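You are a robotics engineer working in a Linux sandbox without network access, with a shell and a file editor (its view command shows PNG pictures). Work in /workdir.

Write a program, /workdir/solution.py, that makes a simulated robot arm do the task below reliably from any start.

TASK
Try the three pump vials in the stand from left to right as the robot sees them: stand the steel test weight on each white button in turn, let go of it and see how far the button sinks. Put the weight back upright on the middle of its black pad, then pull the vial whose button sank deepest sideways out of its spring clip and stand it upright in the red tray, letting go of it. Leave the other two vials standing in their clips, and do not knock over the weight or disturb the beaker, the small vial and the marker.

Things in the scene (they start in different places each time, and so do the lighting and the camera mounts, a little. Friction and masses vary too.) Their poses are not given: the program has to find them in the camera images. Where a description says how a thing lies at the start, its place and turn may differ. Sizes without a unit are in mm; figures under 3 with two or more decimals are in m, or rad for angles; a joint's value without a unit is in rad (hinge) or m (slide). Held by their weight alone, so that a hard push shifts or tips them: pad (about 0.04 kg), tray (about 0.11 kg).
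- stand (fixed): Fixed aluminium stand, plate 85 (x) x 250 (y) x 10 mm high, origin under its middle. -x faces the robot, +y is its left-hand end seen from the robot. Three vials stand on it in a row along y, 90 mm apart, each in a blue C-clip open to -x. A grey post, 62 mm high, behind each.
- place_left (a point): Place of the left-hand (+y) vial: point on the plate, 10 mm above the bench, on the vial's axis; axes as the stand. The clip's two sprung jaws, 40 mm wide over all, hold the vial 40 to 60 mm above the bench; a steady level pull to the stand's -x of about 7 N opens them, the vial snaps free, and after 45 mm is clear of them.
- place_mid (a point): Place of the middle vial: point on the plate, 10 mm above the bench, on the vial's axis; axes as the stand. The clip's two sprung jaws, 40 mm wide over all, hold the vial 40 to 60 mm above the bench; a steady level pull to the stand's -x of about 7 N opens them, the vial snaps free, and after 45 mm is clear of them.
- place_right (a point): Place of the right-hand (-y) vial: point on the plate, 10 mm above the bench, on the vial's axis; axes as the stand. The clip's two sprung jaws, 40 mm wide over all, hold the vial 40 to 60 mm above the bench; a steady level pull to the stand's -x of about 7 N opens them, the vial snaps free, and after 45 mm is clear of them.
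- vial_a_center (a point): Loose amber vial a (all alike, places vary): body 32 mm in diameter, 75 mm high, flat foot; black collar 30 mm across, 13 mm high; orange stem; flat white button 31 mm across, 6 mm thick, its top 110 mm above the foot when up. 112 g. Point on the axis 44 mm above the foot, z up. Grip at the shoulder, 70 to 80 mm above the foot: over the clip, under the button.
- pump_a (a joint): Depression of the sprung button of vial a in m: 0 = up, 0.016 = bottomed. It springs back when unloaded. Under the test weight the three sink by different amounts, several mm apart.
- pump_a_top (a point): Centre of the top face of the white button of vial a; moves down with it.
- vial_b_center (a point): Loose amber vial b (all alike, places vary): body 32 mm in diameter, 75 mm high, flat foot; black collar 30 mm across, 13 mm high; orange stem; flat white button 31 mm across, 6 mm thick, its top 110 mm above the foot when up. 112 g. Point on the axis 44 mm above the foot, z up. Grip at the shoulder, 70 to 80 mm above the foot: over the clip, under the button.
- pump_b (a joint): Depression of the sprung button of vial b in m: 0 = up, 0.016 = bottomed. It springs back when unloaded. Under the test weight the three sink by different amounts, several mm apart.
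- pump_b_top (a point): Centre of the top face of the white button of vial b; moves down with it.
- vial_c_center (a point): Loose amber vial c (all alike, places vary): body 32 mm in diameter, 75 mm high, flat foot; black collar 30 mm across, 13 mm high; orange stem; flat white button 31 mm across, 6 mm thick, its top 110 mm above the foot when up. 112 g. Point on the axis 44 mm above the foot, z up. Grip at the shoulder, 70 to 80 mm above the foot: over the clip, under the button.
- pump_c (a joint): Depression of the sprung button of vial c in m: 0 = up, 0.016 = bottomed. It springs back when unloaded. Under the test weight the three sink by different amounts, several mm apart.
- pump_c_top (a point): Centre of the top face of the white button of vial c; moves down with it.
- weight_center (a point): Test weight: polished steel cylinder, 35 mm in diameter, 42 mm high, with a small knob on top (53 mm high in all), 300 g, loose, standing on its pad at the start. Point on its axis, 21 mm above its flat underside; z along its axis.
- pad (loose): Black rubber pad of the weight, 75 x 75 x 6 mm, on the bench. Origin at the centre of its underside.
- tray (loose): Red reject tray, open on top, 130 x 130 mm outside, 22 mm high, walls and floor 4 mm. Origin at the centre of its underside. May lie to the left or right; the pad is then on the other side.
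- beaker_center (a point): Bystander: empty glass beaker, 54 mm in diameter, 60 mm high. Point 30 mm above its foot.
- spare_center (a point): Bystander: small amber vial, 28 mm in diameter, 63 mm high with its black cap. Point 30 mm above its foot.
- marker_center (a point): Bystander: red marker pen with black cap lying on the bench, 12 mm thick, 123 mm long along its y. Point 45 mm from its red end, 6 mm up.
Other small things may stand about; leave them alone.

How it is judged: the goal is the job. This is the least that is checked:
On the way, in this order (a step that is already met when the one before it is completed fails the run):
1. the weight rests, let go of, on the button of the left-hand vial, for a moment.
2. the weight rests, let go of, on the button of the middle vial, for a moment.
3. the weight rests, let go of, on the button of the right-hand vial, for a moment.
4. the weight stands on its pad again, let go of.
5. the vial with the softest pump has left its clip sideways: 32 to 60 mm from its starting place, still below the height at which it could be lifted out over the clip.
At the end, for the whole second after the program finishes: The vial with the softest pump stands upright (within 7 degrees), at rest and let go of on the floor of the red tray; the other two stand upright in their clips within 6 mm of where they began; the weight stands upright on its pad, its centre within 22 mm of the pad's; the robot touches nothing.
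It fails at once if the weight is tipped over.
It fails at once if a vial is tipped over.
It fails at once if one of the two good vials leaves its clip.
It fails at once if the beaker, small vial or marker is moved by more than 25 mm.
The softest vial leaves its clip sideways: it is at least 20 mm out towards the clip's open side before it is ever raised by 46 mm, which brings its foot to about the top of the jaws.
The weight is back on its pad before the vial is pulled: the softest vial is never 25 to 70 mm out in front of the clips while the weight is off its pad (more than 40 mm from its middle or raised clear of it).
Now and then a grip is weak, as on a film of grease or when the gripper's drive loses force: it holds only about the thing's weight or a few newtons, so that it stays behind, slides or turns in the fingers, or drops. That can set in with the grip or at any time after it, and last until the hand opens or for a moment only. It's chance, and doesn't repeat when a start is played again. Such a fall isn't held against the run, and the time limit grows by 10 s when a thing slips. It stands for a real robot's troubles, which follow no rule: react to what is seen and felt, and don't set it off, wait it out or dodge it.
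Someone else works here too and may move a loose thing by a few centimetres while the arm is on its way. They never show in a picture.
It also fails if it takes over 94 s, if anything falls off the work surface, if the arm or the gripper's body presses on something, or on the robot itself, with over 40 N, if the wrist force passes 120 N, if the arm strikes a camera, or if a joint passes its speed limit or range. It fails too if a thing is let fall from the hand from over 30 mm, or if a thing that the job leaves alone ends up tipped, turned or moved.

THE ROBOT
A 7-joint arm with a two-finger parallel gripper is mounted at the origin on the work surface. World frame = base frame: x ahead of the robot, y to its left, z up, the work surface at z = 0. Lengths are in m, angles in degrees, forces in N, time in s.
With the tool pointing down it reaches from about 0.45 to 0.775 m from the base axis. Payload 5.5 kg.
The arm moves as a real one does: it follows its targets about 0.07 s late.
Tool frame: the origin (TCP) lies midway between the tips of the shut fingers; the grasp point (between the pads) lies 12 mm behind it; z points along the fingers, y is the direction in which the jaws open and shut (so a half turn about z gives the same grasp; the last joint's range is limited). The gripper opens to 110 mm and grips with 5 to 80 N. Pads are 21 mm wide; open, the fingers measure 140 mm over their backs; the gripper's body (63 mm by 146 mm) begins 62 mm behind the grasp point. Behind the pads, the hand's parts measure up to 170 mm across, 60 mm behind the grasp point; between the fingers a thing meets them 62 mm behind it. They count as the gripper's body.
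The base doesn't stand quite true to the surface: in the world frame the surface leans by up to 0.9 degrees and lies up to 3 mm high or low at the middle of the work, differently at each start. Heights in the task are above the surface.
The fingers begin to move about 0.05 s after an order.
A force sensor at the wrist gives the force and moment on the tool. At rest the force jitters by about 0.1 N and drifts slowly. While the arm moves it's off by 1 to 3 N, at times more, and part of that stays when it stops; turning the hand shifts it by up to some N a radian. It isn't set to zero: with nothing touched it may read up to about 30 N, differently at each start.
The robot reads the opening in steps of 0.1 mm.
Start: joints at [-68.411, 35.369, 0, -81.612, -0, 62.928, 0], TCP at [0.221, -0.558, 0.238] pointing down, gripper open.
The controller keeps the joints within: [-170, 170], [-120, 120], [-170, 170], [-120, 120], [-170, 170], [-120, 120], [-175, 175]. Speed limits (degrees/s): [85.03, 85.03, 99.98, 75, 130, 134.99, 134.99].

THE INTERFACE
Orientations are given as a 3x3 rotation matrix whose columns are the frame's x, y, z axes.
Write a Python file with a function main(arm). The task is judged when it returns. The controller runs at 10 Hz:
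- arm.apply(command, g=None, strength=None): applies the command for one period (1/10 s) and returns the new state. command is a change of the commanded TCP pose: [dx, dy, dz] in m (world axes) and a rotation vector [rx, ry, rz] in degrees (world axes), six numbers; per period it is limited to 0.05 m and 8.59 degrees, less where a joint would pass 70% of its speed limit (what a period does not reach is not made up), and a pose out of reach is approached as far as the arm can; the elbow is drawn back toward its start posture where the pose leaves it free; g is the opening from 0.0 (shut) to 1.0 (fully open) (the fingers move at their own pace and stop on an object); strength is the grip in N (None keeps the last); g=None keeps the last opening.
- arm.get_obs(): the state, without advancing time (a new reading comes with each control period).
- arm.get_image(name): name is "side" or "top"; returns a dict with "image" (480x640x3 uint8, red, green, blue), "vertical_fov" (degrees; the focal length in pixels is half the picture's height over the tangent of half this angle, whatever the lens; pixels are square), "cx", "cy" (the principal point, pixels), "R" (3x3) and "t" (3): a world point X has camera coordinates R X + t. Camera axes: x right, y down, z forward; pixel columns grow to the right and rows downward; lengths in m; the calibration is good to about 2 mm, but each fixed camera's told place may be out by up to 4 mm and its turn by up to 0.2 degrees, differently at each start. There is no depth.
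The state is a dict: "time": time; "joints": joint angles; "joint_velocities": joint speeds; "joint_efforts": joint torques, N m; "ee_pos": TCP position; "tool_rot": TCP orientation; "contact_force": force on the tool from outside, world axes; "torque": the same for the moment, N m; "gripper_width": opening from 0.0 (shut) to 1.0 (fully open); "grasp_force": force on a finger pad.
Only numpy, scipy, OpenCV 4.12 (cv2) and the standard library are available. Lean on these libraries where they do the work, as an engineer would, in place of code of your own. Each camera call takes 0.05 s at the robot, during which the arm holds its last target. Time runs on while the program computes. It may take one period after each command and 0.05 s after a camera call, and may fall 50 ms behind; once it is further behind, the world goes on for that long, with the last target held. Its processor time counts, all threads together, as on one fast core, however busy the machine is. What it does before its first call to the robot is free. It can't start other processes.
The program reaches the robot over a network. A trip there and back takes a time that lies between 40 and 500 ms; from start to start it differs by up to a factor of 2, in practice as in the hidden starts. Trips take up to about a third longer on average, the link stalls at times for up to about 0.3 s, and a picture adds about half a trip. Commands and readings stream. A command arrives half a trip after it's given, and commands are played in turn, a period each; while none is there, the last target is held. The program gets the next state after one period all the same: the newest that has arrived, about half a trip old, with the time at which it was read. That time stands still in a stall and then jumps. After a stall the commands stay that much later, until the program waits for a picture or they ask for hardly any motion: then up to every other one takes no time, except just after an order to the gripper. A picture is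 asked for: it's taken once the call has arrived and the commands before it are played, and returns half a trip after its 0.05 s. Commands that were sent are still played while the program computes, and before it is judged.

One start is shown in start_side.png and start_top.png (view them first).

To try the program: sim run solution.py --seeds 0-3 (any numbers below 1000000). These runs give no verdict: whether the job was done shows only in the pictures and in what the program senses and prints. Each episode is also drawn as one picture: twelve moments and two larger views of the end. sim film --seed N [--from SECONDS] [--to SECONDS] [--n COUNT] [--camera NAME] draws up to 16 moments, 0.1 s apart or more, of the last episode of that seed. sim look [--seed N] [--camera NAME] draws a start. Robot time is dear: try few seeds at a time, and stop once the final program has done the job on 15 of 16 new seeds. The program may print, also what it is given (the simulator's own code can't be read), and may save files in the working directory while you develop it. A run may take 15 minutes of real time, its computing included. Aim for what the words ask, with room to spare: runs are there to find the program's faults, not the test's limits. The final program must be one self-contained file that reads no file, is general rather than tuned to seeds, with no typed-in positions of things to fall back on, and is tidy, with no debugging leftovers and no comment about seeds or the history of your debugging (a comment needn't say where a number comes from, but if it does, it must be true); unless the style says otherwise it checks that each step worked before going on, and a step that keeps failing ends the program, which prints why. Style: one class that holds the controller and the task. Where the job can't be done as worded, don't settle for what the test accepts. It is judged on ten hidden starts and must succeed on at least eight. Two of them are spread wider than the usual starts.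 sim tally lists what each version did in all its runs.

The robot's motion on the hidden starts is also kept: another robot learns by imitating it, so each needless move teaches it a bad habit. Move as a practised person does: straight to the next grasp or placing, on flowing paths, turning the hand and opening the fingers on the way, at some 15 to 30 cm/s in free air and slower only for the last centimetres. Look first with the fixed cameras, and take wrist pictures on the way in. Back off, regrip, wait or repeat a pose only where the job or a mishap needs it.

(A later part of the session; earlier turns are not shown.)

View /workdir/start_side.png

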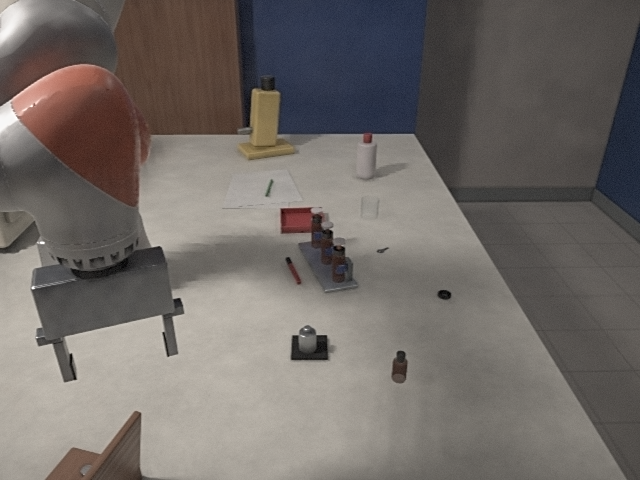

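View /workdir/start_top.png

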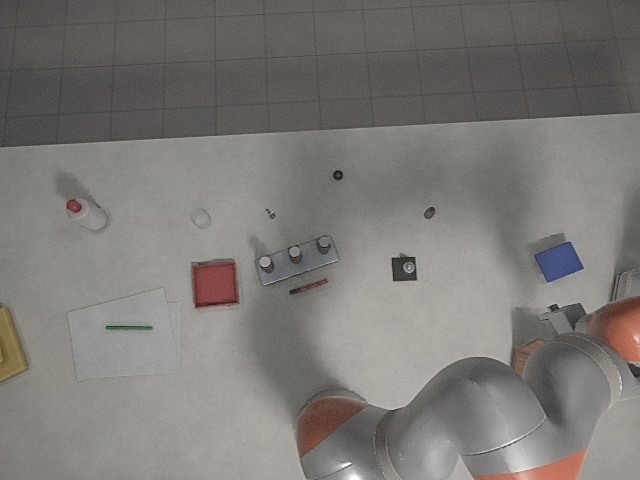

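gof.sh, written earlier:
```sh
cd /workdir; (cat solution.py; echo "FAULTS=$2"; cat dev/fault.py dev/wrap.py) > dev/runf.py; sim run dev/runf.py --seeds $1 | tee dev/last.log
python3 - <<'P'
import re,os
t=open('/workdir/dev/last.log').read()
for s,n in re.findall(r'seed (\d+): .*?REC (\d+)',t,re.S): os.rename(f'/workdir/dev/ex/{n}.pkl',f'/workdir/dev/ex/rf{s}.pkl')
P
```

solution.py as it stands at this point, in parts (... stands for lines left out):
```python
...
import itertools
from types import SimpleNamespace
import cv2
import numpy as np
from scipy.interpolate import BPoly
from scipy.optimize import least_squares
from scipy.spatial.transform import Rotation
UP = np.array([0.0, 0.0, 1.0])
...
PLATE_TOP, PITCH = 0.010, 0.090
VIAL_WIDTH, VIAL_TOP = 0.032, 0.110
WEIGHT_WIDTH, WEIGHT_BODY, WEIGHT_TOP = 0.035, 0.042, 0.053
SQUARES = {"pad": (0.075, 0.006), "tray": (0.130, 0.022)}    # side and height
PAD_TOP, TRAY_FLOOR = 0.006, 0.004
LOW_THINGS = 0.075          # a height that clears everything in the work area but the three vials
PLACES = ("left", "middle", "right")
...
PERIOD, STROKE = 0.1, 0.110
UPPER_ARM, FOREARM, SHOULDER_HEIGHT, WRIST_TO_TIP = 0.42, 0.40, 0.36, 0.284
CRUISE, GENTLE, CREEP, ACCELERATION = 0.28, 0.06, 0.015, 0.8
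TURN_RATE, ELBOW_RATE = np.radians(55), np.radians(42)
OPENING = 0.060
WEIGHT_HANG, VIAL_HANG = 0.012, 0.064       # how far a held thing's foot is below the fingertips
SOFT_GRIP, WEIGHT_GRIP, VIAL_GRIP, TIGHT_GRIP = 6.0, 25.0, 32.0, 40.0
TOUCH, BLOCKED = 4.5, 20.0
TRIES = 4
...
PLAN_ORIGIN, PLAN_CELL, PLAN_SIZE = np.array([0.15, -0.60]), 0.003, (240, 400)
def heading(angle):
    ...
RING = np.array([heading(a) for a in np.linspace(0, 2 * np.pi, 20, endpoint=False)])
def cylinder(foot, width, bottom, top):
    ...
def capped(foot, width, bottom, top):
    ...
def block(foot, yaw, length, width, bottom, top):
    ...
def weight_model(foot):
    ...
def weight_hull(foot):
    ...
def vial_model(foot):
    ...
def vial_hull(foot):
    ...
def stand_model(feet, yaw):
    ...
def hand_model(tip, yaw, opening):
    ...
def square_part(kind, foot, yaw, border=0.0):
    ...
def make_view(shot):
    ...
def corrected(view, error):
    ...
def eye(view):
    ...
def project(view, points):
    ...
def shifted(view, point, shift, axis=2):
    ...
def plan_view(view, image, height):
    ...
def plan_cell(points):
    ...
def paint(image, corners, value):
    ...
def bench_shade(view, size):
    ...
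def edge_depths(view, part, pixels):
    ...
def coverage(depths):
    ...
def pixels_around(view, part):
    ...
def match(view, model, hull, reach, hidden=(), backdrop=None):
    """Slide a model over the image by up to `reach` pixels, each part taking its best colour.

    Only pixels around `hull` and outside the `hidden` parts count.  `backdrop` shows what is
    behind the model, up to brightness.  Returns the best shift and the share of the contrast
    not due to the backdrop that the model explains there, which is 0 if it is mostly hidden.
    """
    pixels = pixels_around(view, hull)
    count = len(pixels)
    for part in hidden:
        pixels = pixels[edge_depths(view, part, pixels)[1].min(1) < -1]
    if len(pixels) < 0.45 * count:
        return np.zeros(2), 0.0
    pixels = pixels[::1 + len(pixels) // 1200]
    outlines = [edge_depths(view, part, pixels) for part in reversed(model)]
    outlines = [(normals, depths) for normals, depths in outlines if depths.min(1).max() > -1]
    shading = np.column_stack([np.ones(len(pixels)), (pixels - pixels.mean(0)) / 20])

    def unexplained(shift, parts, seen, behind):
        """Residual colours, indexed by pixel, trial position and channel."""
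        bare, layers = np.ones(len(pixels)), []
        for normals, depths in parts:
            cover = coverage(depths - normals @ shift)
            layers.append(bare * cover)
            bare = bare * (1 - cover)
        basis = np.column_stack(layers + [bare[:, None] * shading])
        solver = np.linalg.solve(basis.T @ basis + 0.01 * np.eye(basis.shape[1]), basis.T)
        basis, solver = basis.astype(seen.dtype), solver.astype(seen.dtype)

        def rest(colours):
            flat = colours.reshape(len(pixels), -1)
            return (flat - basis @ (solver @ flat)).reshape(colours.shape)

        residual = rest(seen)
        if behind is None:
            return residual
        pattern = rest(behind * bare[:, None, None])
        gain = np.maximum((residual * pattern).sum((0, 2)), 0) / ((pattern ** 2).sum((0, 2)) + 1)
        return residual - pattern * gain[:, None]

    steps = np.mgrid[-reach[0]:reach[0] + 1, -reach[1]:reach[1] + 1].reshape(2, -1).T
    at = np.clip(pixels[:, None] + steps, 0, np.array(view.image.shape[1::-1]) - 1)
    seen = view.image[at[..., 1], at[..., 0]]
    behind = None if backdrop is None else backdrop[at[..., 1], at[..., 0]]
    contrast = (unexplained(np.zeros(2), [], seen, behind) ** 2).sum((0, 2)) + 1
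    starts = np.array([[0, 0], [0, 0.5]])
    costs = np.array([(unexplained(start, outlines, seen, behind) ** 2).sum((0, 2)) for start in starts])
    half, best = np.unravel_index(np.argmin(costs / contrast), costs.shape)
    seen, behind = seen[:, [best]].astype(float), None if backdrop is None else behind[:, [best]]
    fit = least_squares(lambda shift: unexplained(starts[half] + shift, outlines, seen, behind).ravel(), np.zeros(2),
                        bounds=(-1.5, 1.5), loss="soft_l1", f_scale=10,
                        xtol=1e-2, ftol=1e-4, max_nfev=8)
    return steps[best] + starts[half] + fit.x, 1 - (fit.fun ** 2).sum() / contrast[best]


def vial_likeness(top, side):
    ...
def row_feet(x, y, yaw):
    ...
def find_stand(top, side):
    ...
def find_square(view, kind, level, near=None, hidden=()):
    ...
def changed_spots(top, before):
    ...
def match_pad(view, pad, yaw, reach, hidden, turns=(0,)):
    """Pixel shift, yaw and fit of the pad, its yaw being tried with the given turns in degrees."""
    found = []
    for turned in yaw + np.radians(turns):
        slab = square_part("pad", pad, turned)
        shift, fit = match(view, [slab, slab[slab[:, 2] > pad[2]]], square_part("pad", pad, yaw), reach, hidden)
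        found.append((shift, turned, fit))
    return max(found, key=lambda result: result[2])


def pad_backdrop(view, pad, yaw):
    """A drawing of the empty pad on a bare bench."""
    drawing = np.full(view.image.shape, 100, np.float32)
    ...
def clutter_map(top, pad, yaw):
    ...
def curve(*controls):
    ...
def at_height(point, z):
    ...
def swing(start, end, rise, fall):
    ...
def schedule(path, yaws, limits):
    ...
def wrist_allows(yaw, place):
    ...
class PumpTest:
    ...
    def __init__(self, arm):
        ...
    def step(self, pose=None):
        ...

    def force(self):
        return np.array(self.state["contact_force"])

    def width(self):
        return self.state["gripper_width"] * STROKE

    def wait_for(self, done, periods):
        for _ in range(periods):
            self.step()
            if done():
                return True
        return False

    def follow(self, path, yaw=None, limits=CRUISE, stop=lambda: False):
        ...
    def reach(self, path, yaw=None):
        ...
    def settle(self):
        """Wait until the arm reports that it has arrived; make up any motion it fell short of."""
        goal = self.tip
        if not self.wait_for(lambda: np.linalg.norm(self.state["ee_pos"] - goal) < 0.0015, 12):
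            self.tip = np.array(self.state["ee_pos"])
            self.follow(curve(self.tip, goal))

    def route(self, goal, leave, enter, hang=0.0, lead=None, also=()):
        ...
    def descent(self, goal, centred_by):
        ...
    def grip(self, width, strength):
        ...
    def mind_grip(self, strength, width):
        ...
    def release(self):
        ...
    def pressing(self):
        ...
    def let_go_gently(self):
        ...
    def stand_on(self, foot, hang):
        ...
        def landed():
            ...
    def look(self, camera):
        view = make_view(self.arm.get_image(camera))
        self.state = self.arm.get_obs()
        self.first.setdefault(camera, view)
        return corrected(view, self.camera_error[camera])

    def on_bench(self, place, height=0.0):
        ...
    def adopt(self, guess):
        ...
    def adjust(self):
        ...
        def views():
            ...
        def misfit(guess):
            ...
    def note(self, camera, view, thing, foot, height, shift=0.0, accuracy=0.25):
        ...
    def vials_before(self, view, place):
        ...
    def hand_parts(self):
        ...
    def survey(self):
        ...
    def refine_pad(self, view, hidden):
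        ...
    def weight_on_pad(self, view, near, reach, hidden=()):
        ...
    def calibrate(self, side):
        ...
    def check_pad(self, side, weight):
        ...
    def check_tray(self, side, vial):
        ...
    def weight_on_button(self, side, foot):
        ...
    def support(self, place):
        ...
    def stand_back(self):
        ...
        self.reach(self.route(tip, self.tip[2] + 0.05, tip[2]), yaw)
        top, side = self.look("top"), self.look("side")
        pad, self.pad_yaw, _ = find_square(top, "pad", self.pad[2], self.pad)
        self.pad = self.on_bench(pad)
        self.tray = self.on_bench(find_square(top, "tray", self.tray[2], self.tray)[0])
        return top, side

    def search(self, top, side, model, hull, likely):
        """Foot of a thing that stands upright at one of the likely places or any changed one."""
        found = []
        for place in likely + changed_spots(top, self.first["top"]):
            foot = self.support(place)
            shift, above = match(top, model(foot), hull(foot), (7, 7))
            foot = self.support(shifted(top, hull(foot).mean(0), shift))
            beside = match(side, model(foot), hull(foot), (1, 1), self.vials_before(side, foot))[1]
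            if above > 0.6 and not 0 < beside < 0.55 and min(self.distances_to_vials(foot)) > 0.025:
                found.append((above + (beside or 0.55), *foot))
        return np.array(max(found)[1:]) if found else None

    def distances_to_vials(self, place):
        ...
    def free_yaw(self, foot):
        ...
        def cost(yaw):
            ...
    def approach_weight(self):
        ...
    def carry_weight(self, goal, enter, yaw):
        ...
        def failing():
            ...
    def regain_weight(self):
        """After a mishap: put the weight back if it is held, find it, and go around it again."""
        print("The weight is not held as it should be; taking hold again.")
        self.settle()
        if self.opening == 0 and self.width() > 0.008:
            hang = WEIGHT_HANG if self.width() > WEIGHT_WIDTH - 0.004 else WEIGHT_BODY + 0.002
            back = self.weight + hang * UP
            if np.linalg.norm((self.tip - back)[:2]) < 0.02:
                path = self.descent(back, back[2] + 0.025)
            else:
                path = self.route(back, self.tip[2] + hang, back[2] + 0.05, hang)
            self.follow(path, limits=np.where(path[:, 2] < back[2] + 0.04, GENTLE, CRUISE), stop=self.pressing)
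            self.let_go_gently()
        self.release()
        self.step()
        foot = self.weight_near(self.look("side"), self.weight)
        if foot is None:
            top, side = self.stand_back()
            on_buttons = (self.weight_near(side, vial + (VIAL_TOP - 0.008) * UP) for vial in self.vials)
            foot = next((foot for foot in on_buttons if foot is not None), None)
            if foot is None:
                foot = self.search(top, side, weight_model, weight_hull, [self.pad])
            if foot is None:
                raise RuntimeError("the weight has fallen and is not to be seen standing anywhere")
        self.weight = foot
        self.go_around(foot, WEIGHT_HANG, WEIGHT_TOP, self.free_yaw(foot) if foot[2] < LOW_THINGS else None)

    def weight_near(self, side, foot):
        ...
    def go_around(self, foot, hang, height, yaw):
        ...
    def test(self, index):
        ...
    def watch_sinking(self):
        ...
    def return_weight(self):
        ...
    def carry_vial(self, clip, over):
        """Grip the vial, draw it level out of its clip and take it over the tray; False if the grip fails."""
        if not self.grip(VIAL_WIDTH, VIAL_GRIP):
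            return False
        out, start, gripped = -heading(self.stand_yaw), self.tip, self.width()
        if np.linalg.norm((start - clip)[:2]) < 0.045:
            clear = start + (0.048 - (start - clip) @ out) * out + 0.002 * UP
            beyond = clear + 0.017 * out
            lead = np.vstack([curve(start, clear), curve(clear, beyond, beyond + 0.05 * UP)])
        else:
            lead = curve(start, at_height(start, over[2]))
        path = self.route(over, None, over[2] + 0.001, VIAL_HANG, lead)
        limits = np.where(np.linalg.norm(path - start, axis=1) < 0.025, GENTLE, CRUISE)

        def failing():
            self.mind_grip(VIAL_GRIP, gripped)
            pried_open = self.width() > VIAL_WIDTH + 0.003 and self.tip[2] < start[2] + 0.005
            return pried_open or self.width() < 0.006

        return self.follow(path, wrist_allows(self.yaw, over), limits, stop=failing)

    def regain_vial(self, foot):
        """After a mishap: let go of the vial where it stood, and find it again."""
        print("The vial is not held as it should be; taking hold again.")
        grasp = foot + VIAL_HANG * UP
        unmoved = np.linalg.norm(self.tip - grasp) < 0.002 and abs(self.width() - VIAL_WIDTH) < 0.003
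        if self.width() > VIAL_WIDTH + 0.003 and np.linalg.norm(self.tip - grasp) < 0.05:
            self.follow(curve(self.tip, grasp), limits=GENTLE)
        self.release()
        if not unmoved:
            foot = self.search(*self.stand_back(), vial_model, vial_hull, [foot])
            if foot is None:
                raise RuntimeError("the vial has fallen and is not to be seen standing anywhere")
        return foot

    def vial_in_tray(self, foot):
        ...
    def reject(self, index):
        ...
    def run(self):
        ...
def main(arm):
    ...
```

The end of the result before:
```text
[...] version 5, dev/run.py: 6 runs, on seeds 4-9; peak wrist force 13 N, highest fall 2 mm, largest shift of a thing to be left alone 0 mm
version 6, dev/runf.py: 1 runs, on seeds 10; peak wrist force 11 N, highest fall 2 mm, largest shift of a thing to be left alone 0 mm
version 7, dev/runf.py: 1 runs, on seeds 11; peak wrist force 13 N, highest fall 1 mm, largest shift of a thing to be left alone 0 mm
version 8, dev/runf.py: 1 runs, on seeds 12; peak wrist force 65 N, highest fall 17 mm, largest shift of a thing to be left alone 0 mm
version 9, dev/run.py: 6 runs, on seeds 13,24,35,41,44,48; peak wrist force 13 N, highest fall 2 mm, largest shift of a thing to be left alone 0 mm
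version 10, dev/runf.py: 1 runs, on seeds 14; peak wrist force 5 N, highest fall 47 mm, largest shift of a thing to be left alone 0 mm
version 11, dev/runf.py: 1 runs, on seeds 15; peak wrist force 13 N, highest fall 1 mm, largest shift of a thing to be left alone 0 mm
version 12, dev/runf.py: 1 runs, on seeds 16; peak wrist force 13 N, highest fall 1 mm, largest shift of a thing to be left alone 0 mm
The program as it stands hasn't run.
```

```bash
cd /workdir && cp solution.py dev/sol_before.py && python3 - <<'P'
s=open('solution.py').read()
def rep(a,b):
    global s
    assert s.count(a)==1,a
    s=s.replace(a,b)
rep("""            clear = start + (0.048 - (start - clip) @ out) * out + 0.002 * UP
            beyond = clear + 0.017 * out
            lead = np.vstack([curve(start, clear), curve(clear, beyond, beyond + 0.05 * UP)])
""","""            free = start + max(0.038 - (start - clip) @ out, 0.005) * out + 0.002 * UP
            beyond = free + 0.020 * out
            lead = np.vstack([curve(start, free), curve(free, beyond, beyond + 0.05 * UP)])
""")
rep("""        found = []
        for place in likely + changed_spots(top, self.first["top"]):
            foot = self.support(place)
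            shift, above = match(top, model(foot), hull(foot), (7, 7))
            foot = self.support(shifted(top, hull(foot).mean(0), shift))
            beside = match(side, model(foot), hull(foot), (1, 1), self.vials_before(side, foot))[1]
            if above > 0.6 and not 0 < beside < 0.55 and min(self.distances_to_vials(foot)) > 0.025:
                found.append((above + (beside or 0.55), *foot))
""","""        found = []
        pad_above, pad_beside = (pad_backdrop(view, self.pad, self.pad_yaw) for view in (top, side))
        for place in likely + changed_spots(top, self.first["top"]):
            foot = self.support(place)
            for reach in ((7, 7), (1, 1)):
                shift, above = match(top, model(foot), hull(foot), reach, (), pad_above)
                foot = self.support(shifted(top, hull(foot).mean(0), shift))
            beside = match(side, model(foot), hull(foot), (1, 1), self.vials_before(side, foot), pad_beside)[1]
            if above > 0.55 and not 0 < beside < 0.3 and min(self.distances_to_vials(foot)) > 0.025:
                found.append((above + (beside or 0.3), *foot))
""")
rep("""        if not self.wait_for(lambda: np.linalg.norm(self.state["ee_pos"] - goal) < 0.0015, 12):
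""","""        if not self.wait_for(lambda: np.linalg.norm(self.state["ee_pos"] - goal) < 0.0015 or self.pressing(), 12):
""") if False else None
open('solution.py','w').write(s)
P
sed -i 's/Q\[0\],Q\[1\]/Q[1],Q[2]/g' dev/t10.py; OMP_NUM_THREADS=1 python3 dev/t10.py; cat dev/wrap.py dev/fault.py dev/log.py
```

```text
tray free pull mm [('44', 68), ('37', 85), ('14', 96), ('22', 109), ('27', 125), ('04', 127)]
marker free pull mm [('34', 73), ('03', 80), ('07', 93), ('13', 95), ('19', 96), ('25', 97)]
weight free pull mm [('05', 79), ('51', 101), ('52', 119), ('32', 121), ('53', 161), ('30', 265)]
weight missed 0 of 60 err [0.4 0.4 0.4 0.5 0.5 0.6] top [0.68 0.72 0.75 0.76 0.76 0.79 0.79 0.8  0.8  0.81 0.81 0.82] side [0.39 0.58 0.59 0.62 0.64 0.68 0.68 0.68 0.68 0.71 0.72 0.73 0.74 0.75
 0.75 0.76 0.76 0.76 0.76 0.77]
vial missed 0 of 180 err [ 1.7  9.5  9.7 10.9 10.9 10.9] top [0.56 0.62 0.65 0.66 0.66 0.66 0.66 0.66 0.66 0.67 0.67 0.67] side [0.34 0.37 0.39 0.45 0.5  0.51 0.52 0.53 0.55 0.55 0.56 0.6  0.61 0.62
 0.62 0.62 0.64 0.68 0.68 0.68]

import pickle as _pk
class _Rec:
    def __init__(s,arm): s.arm=arm; s.ev=[]
    def get_obs(s):
        o=s.arm.get_obs(); s.ev.append(('obs',o)); return o
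    def get_image(s,n):
        i=s.arm.get_image(n); s.ev.append(('img',n,i)); return i
    def apply(s,c,g=None,strength=None):
        o=s.arm.apply(c,g,strength); s.ev.append(('cmd',np.array(c),g,strength,o)); return o
_main=main
_match=match
def main(arm):
    r=_Rec(arm)
    try: _main(r)
    finally:
        n='%08d'%int(abs([e for e in r.ev if e[0]=='img'][0][2]['t'][0])*1e8)
        print('REC',n)
        _pk.dump(r.ev,open('/workdir/dev/ex/%s.pkl'%n,'wb'))

class _Fault:
    """FAULTS: {grip number: (kind, parameter)}"""
    def __init__(s,arm): s.arm=arm; s.n=0; s.shut=False; s.d=np.zeros(3); s.done=False; s.k=0
    def get_obs(s): return s.arm.get_obs()
    def get_image(s,n): return s.arm.get_image(n)
    def apply(s,c,g,st):
        if g==0 and not s.shut: s.n+=1; s.d=np.zeros(3); s.done=False; s.k=0
        s.shut=g==0; s.d=s.d+c[:3]; kind,par=FAULTS.get(s.n,(None,0)) if s.shut else (None,0); fake=False
        far=np.linalg.norm(s.d)
        if kind=='stay' and far>par[0]+1e-4 and not s.done:
            if s.d[2]<par[1]: g=par[2]/.11; fake=True
            else: s.done=True
        if kind=='weak' and far>=par and far>0: st=5
        if kind=='drop' and far>par and s.k<3: g=.05/.11; s.k+=1; fake=True
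        o=s.arm.apply(c,g,st)
        if fake: o=dict(o,gripper_width=s.last['gripper_width'],grasp_force=s.last['grasp_force']); s.hold=2
        elif getattr(s,'hold',0): s.hold-=1; o=dict(o,gripper_width=min(o['gripper_width'],s.last['gripper_width']),grasp_force=s.last['grasp_force'])
        else: s.last=o
        return o
_main0=main
def main(arm): _main0(_Fault(arm))
import sys,pickle,numpy as np,cv2
sys.path.insert(0,'.'); from solution import *
np.set_printoptions(precision=1,suppress=True,linewidth=200)
ev=pickle.load(open('dev/ex/r%s.pkl'%sys.argv[1],'rb')); t0,t1=map(float,sys.argv[2:4])
p=ev[0][1]['ee_pos'].copy(); f0=ev[0][1]['contact_force']; T=[]; o=ev[0][1]
for e in ev:
    if e[0]=='cmd':
        p=p+e[1][:3]; o=e[4]
        if t0<=o['time']<=t1: print('%.2f'%o['time'],p*1e3,'v%.0f'%(np.linalg.norm(e[1][:3])*1e3),'g%.0f/%.0f'%(e[2]*110,e[3]),'| z%.1f w%.1f f%.1f'%(o['ee_pos'][2]*1e3,o['gripper_width']*110,o['grasp_force']),o['contact_force']-f0)
    elif e[0]=='img':
        if t0<=o['time']<=t1: print('   picture',e[1])
        v=make_view(e[2]); u=np.clip(project(v,p-.01*UP).astype(int),55,[585,425])
        t=cv2.resize(np.clip(v.image[u[1]-50:u[1]+50,u[0]-50:u[0]+50]*1.3,0,255).astype('u1'),None,fx=3.2,fy=3.2,interpolation=cv2.INTER_CUBIC); cv2.putText(t,'%.1f'%o['time'],(5,20),0,.7,(0,255,0),2); T.append(t)
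T=T[2:]; n=(len(T)+5)//6; T+=[T[0]*0]*6
cv2.imwrite('dev/v.png',np.vstack([np.hstack(T[i*6:i*6+6]) for i in range(n)])[:,:,::-1])
```

```bash
cd /workdir && python3 - <<'P'
s=open('solution.py').read()
def rep(a,b):
    global s
    assert s.count(a)==1,a
    s=s.replace(a,b)
rep('''    def search(self, top, side, model, hull, likely):
        """Foot of a thing that stands upright at one of the likely places or any changed one."""
''','''    def search(self, top, side, model, hull, likely):
        """Foot of a thing that stands upright at or near the likely place, or at any changed one."""
''')
rep('''        for place in likely + changed_spots(top, self.first["top"]):
            foot = self.support(place)
            for reach in ((7, 7), (1, 1)):
                shift, above = match(top, model(foot), hull(foot), reach, (), pad_above)
''','''        for place, span in [(likely, 1)] + [(spot, 7) for spot in [likely, *changed_spots(top, self.first["top"])]]:
            foot = self.support(place)
            for reach in ((span, span), (1, 1)):
                shift, above = match(top, model(foot), hull(foot), reach, (), pad_above)
''')
rep("weight_hull, [self.pad])","weight_hull, self.pad)")
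rep("vial_hull, [foot])","vial_hull, foot)")
open('solution.py','w').write(s)
P
sed -i 's/\[p.pad\])/p.pad)/; s/,\[V\[i\]\])/,V[i])/' dev/t10.py; OMP_NUM_THREADS=1 python3 dev/t10.py | tail -4
cat > dev/t11.py <<'P'
import sys,pickle; sys.path.insert(0,'.')
import solution as S
from solution import *
ev=pickle.load(open('dev/ex/rf14.pkl','rb')); I=[e for e in ev if e[0]=='img']
class A:
    def get_obs(s): return ev[0][1]
    def get_image(s,n): return [e for e in I if e[1]==n][0][2]
p=PumpTest(A()); p.survey()
top,side=(corrected(make_view(e[2]),p.camera_error[e[1]]) for e in I[-2:]); print([e[1] for e in I])
om=S.match
def m(*a,**k):
    r=om(*a,**k); print(round(float(r[1]),2),end=' '); return r
S.match=m
import time;t=time.time()
print(p.search(top,side,weight_model,weight_hull,p.pad),p.pad,time.time()-t)
cv2.imwrite('dev/v.png',np.hstack([top.image,side.image])[:,:,::-1].astype('u1'))
P
OMP_NUM_THREADS=1 python3 dev/t11.py
```

```text
weight missed 0 of 60 err [0.4 0.5 0.5 0.5 0.5 1.1] top [0.68 0.72 0.76 0.76 0.77 0.79 0.79 0.8  0.8  0.81 0.81 0.82] side [0.39 0.58 0.58 0.62 0.64 0.68 0.68 0.68 0.68 0.71 0.72 0.73 0.74 0.75
 0.75 0.76 0.76 0.76 0.76 0.77]
vial missed 0 of 180 err [1.5 1.5 1.5 1.5 1.7 1.7] top [0.56 0.62 0.65 0.66 0.66 0.66 0.66 0.66 0.66 0.67 0.67 0.67] side [0.45 0.5  0.51 0.51 0.52 0.55 0.55 0.56 0.57 0.6  0.61 0.62 0.62 0.62
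 0.64 0.67 0.68 0.68 0.68 0.68]
['top', 'side', 'side', 'side', 'top', 'side']
0.04 0.09 -4.95 0.13 0.12 -1.59 0.11 0.11 -1.57 0.45 0.45 0.34 0.32 0.33 0.06 0.32 0.35 0.21 0.22 0.22 0.27 None [ 0.47767226  0.2368932  -0.00275815] 0.4261488914489746
```

```bash
cd /workdir && python3 - <<'P'
import pickle,glob,numpy as np
for f in sorted(glob.glob('dev/ex/r[0-9]*.pkl')):
    ev=pickle.load(open(f,'rb')); p=ev[0][1]['ee_pos'].copy(); D=[]
    for i,e in enumerate(ev):
        if e[0]=='cmd': p=p+e[1][:3]
        if e[0]=='obs' and i and ev[i-1][0]=='img': D.append(np.linalg.norm(e[1]['ee_pos']-p)*1e3)
    print(f,np.round(D,1))
P
```

```text
dev/ex/r0.pkl [0.  0.  0.  0.  0.  0.  0.  0.  0.  0.2 0.  0.1 0.1]
dev/ex/r1.pkl [0.  0.  0.  0.  0.  0.  0.  0.  0.  0.3 0.  0.2 0.1]
dev/ex/r13.pkl [0.  0.  0.  0.  0.  0.  0.  0.  0.  0.3 0.2 0.1]
dev/ex/r2.pkl [0.  0.  0.  0.  0.  0.  0.  0.  0.  0.2 0.  0.1 0.3]
dev/ex/r24.pkl [0.  0.  0.  0.  0.  0.  0.  0.  0.  0.2 0.2 0.1]
dev/ex/r3.pkl [0.  0.  0.  0.  0.  0.  0.  0.  0.  0.2 0.  0.1 0.1]
dev/ex/r35.pkl [0.  0.  0.  0.  0.  0.  0.  0.  0.  0.2 0.1 0.1]
dev/ex/r4.pkl [0.  0.  0.1 0.  0.  0.  0.  0.  0.  0.3 0.1 0.1]
dev/ex/r41.pkl [0.  0.  0.1 0.  0.  0.  0.  0.  0.  0.2 0.1 0.1]
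dev/ex/r44.pkl [0.  0.  0.  0.  0.  0.  0.  0.  0.  0.2 0.1 0.1]
dev/ex/r48.pkl [0.  0.  0.  0.  0.  0.  0.  0.  0.  0.2 0.1 0.1]
dev/ex/r5.pkl [0.  0.  0.  0.  0.  0.  0.  0.  0.  0.2 0.1 0.2]
dev/ex/r6.pkl [0.  0.  0.  0.  0.  0.  0.  0.  0.  0.2 0.2 0.1 0.  0. ]
dev/ex/r7.pkl [0.  0.  0.  0.  0.  0.  0.  0.  0.  0.2 0.1 0.1]
dev/ex/r8.pkl [0.  0.  0.  0.  0.  0.  0.  0.  0.  0.2 0.1 0.1]
dev/ex/r9.pkl [0.  0.  0.1 0.  0.  0.  0.  0.  0.  0.2 0.2 0.1]
```

```bash
cd /workdir && python3 - <<'P'
s=open('solution.py').read()
def rep(a,b):
    global s
    assert s.count(a)==1,a
    s=s.replace(a,b)
rep('''        """Wait until the arm reports that it has arrived; make up any motion it fell short of."""
        goal = self.tip
        if not self.wait_for(lambda: np.linalg.norm(self.state["ee_pos"] - goal) < 0.0015, 12):
            self.tip = np.array(self.state["ee_pos"])
            self.follow(curve(self.tip, goal))
''','''        """Wait until the arm reports that it has arrived; unless it is blocked, make up any shortfall."""
        if not self.wait_for(self.arrived, 12) and np.linalg.norm(self.force() - self.empty_force) < BLOCKED:
            goal, self.tip = self.tip, np.array(self.state["ee_pos"])
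            self.follow(curve(self.tip, goal))
''')
rep('''    def wait_for(self, done, periods):
''','''    def arrived(self):
        return np.linalg.norm(self.state["ee_pos"] - self.tip) < 0.0015

    def wait_for(self, done, periods):
''')
rep('''        view = make_view(self.arm.get_image(camera))
        self.state = self.arm.get_obs()
        self.first''','''        """A camera's view, with the hand where it was sent."""
        shot = self.arm.get_image(camera)
        self.state = self.arm.get_obs()
        if not self.arrived():
            self.settle()
            shot = self.arm.get_image(camera)
        view = make_view(shot)
        self.first''')
rep('''        for place, span in [(likely, 1)] + [(spot, 7) for spot in [likely, *changed_spots(top, self.first["top"])]]:
''','''        spots = [likely, *changed_spots(top, self.first["top"])]
        for place, span in [(likely, 1)] + [(spot, 7) for spot in spots]:
''')
rep('''        fit = least_squares(lambda shift''','''XX''') if False else None
rep('''    fit = least_squares(lambda shift: unexplained(starts[half] + shift, outlines, seen, behind).ravel(), np.zeros(2),
                        bounds=(-1.5, 1.5), loss="soft_l1", f_scale=10,
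                        xtol=1e-2, ftol=1e-4, max_nfev=8)
''','''    fit = least_squares(lambda shift: unexplained(starts[half] + shift, outlines, seen, behind).ravel(),
                        np.zeros(2), bounds=(-1.5, 1.5), loss="soft_l1", f_scale=10,
                        xtol=1e-2, ftol=1e-4, max_nfev=8)
''')
open('solution.py','w').write(s)
P
awk 'length>115{print FILENAME": "FNR": "length}' solution.py; python3 -m pyflakes solution.py 2>&1 | head
bash dev/gof.sh 17 "{5:('drop',0.012)}"
```

```text
seed 17: ran (33.58 s, 0.61 s of it while the program computed)
  peaks (forces smoothed over 0.04 s; joint_speed as a share of its limit): {'wrist_N': 13.66, 'joint_speed': 0.55}
  printed:
    The buttons sank 10.4, 6.7, 4.4 mm from left to right: the left pump is the softest.
    Done: the weight is on its pad and the softest vial stands in the tray.
    REC 03331836
seed 17 drawn, picture: /workdir/pics/film_84_17.png
1 run
```

```bash
cd /workdir && python3 dev/log.py f17 26 34
```

View /workdir/pics/film_84_17.png

```text
26.03 [603.7 -66.5 222.6] v28 g0/40 | z219.3 w31.0 f40.0 [1.8 0.7 0.7]
26.12 [601.8 -94.1 220.2] v28 g0/40 | z222.1 w31.0 f40.0 [ 1.4 -0.9 -2.1]
26.23 [ 598.8 -121.4  216.2] v28 g0/40 | z223.2 w31.0 f40.0 [ 2.1  0.1 -0.1]
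26.33 [ 594.5 -148.4  210.9] v28 g0/40 | z222.1 w31.0 f40.0 [-0.4  0.9 -1. ]
26.43 [ 589.1 -174.8  204.2] v28 g0/40 | z219.6 w31.0 f40.0 [-0.   0.5 -0.8]
26.54 [ 582.7 -200.6  196. ] v28 g0/40 | z214.6 w31.0 f40.0 [0.8 1.1 1.8]
26.62 [ 575.3 -225.5  186.2] v28 g0/40 | z209.9 w31.0 f40.0 [2.7 2.4 0.7]
26.74 [ 567.2 -249.2  174.2] v28 g0/40 | z201.8 w31.0 f40.0 [-0.1  2.2 -0.1]
26.83 [ 559.9 -268.3  160.8] v24 g0/40 | z193.9 w31.0 f40.0 [-1.5  2.   0.9]
26.93 [ 555.4 -279.1  149.2] v17 g0/40 | z184.6 w31.0 f40.0 [-0.1  1.9 -0.5]
27.03 [ 553.7 -283.3  141.6] v9 g0/40 | z171.4 w31.0 f40.0 [ 0.5 -0.8  0.1]
27.13 [ 553.  -284.7  135.8] v6 g0/40 | z158.5 w31.0 f40.0 [-0.1 -2.1 -2.6]
27.23 [ 553.  -284.9  132.3] v4 g0/40 | z148.4 w31.0 f40.0 [-0.7 -2.8 -2.5]
   picture side
27.68 [ 553.  -284.9  129.9] v2 g0/40 | z132.2 w31.0 f40.0 [ 0.2  0.2 -0.6]
27.77 [ 553.  -284.9  126.9] v3 g0/40 | z132.1 w31.0 f40.0 [0.1 0.1 0.5]
27.88 [ 553.  -284.9  124. ] v3 g0/40 | z130.3 w31.0 f40.0 [ 0.2  0.4 -1.7]
27.98 [ 553.  -284.9  121.1] v3 g0/40 | z128.3 w31.0 f40.0 [ 0.7  0.  -0.8]
28.07 [ 553.  -284.9  118.1] v3 g0/40 | z125.3 w31.0 f40.0 [ 0.2  0.2 -1.4]
28.18 [ 553.  -284.9  115.2] v3 g0/40 | z122.4 w31.0 f40.0 [ 0.4  0.3 -1.5]
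28.27 [ 553.  -284.9  112.2] v3 g0/40 | z119.7 w31.0 f40.0 [ 0.6  0.2 -1.2]
28.37 [ 553.  -284.9  109.3] v3 g0/40 | z116.7 w31.0 f40.0 [-0.5  0.6 -0.5]
28.47 [ 553.  -284.9  106.4] v3 g0/40 | z113.8 w31.0 f40.0 [ 0.1  0.3 -1.2]
28.57 [ 553.  -284.9  103.4] v3 g0/40 | z110.6 w31.0 f40.0 [ 0.4  0.5 -1.1]
28.68 [ 553.  -284.9  100.5] v3 g0/40 | z107.7 w31.0 f40.0 [ 0.4  0.4 -1.2]
28.77 [ 553.  -284.9   97.5] v3 g0/40 | z104.7 w31.0 f40.0 [ 0.6 -0.7 -1. ]
28.88 [ 553.  -284.9   94.6] v3 g0/40 | z101.8 w31.0 f40.0 [ 0.6  0.1 -1.2]
28.98 [ 553.  -284.9   91.7] v3 g0/40 | z98.6 w31.0 f40.0 [ 0.7  0.3 -0.4]
29.07 [ 553.  -284.9   88.7] v3 g0/40 | z96.2 w31.0 f40.0 [ 0.  -0.1 -0.1]
29.18 [ 553.  -284.9   85.8] v3 g0/40 | z93.0 w31.0 f40.0 [ 0.7  0.5 -1. ]
29.26 [ 553.  -284.9   82.8] v3 g0/40 | z90.5 w31.0 f40.0 [ 0.9  0.5 -0.9]
29.29 [ 553.  -284.9   79.9] v3 g0/40 | z89.5 w31.0 f40.0 [-0.1  1.  -1. ]
29.29 [ 553.  -284.9   77. ] v3 g0/40 | z89.5 w31.0 f40.0 [-0.1  1.  -1. ]
29.55 [ 553.  -284.9   74. ] v3 g0/40 | z82.9 w31.0 f40.0 [ 0.3  0.4 -1.1]
29.66 [ 553.  -284.9   71.1] v3 g0/40 | z82.2 w31.0 f40.0 [ 0.5 -0.1  0. ]
29.77 [ 553.  -284.9   68.6] v2 g0/6 | z79.3 w31.0 f40.0 [ 0.3  0.  -0.7]
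29.88 [ 553.  -284.9   67.1] v1 g0/6 | z75.8 w31.0 f40.0 [ 0.2 -0.3 -0.2]
29.96 [ 553.  -284.9   65.7] v1 g0/6 | z73.6 w31.0 f40.0 [-0.2 -0.1 -0.9]
30.07 [ 553.  -284.9   64.2] v1 g0/6 | z70.3 w31.6 f6.0 [ 0.   0.6 -0.6]
30.17 [ 553.  -284.9   62.7] v1 g0/6 | z68.3 w31.6 f6.0 [ 0.3  0.3 -0.7]
30.27 [ 553.  -284.9   61.3] v1 g0/6 | z66.7 w31.6 f6.0 [-0.   0.3 -0.5]
30.38 [ 553.  -284.9   60. ] v1 g0/6 | z65.2 w31.6 f6.0 [ 0.4  0.1 -0.2]
30.48 [ 553.  -284.9   59.3] v1 g0/6 | z64.1 w31.6 f6.0 [-2.3  0.8 14.2]
30.57 [ 553.  -284.9   59.3] v0 g60/6 | z62.7 w31.6 f6.0 [-2.6  0.7 13.9]
30.67 [ 553.  -284.9   59.3] v0 g60/6 | z61.4 w31.6 f6.0 [-2.8  0.9 13.6]
30.77 [ 553.  -284.9   59.3] v0 g60/6 | z60.3 w31.6 f6.0 [-2.8  0.4 13.3]
30.88 [ 553.  -284.9   59.3] v0 g60/6 | z59.4 w40.7 f0.0 [ 0.2  0.2 -0.1]
30.98 [ 553.  -284.9   59.3] v0 g60/6 | z59.3 w57.5 f0.0 [ 0.5 -0.   0.1]
31.07 [ 553.  -284.9   62.6] v3 g60/6 | z59.3 w59.6 f0.0 [ 0.4 -0.1  0.1]
31.18 [ 553.  -284.9   72.3] v10 g60/6 | z59.3 w60.0 f0.0 [ 0.5 -0.   0. ]
31.27 [ 553.  -284.9   88.7] v16 g60/6 | z59.3 w60.0 f0.0 [ 0.5 -0.1  0.2]
31.38 [ 553.  -284.9  108.1] v19 g60/6 | z60.3 w60.0 f0.0 [ 0.3  0.5 -1. ]
31.48 [ 553.  -284.9  121.5] v13 g60/6 | z65.5 w60.0 f0.0 [ 0.4 -0.5 -1.1]
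31.55 [ 553.  -284.9  128.7] v7 g60/6 | z73.5 w60.0 f0.0 [-0.5  0.3 -1.6]
31.68 [ 553.  -284.9  134.1] v5 g60/6 | z95.8 w60.0 f0.0 [-0.3 -1.7 -0. ]
31.77 [ 553.  -284.9  137.3] v3 g60/6 | z111.8 w60.0 f0.0 [ 0.1 -0.9  2.1]
   picture side
```

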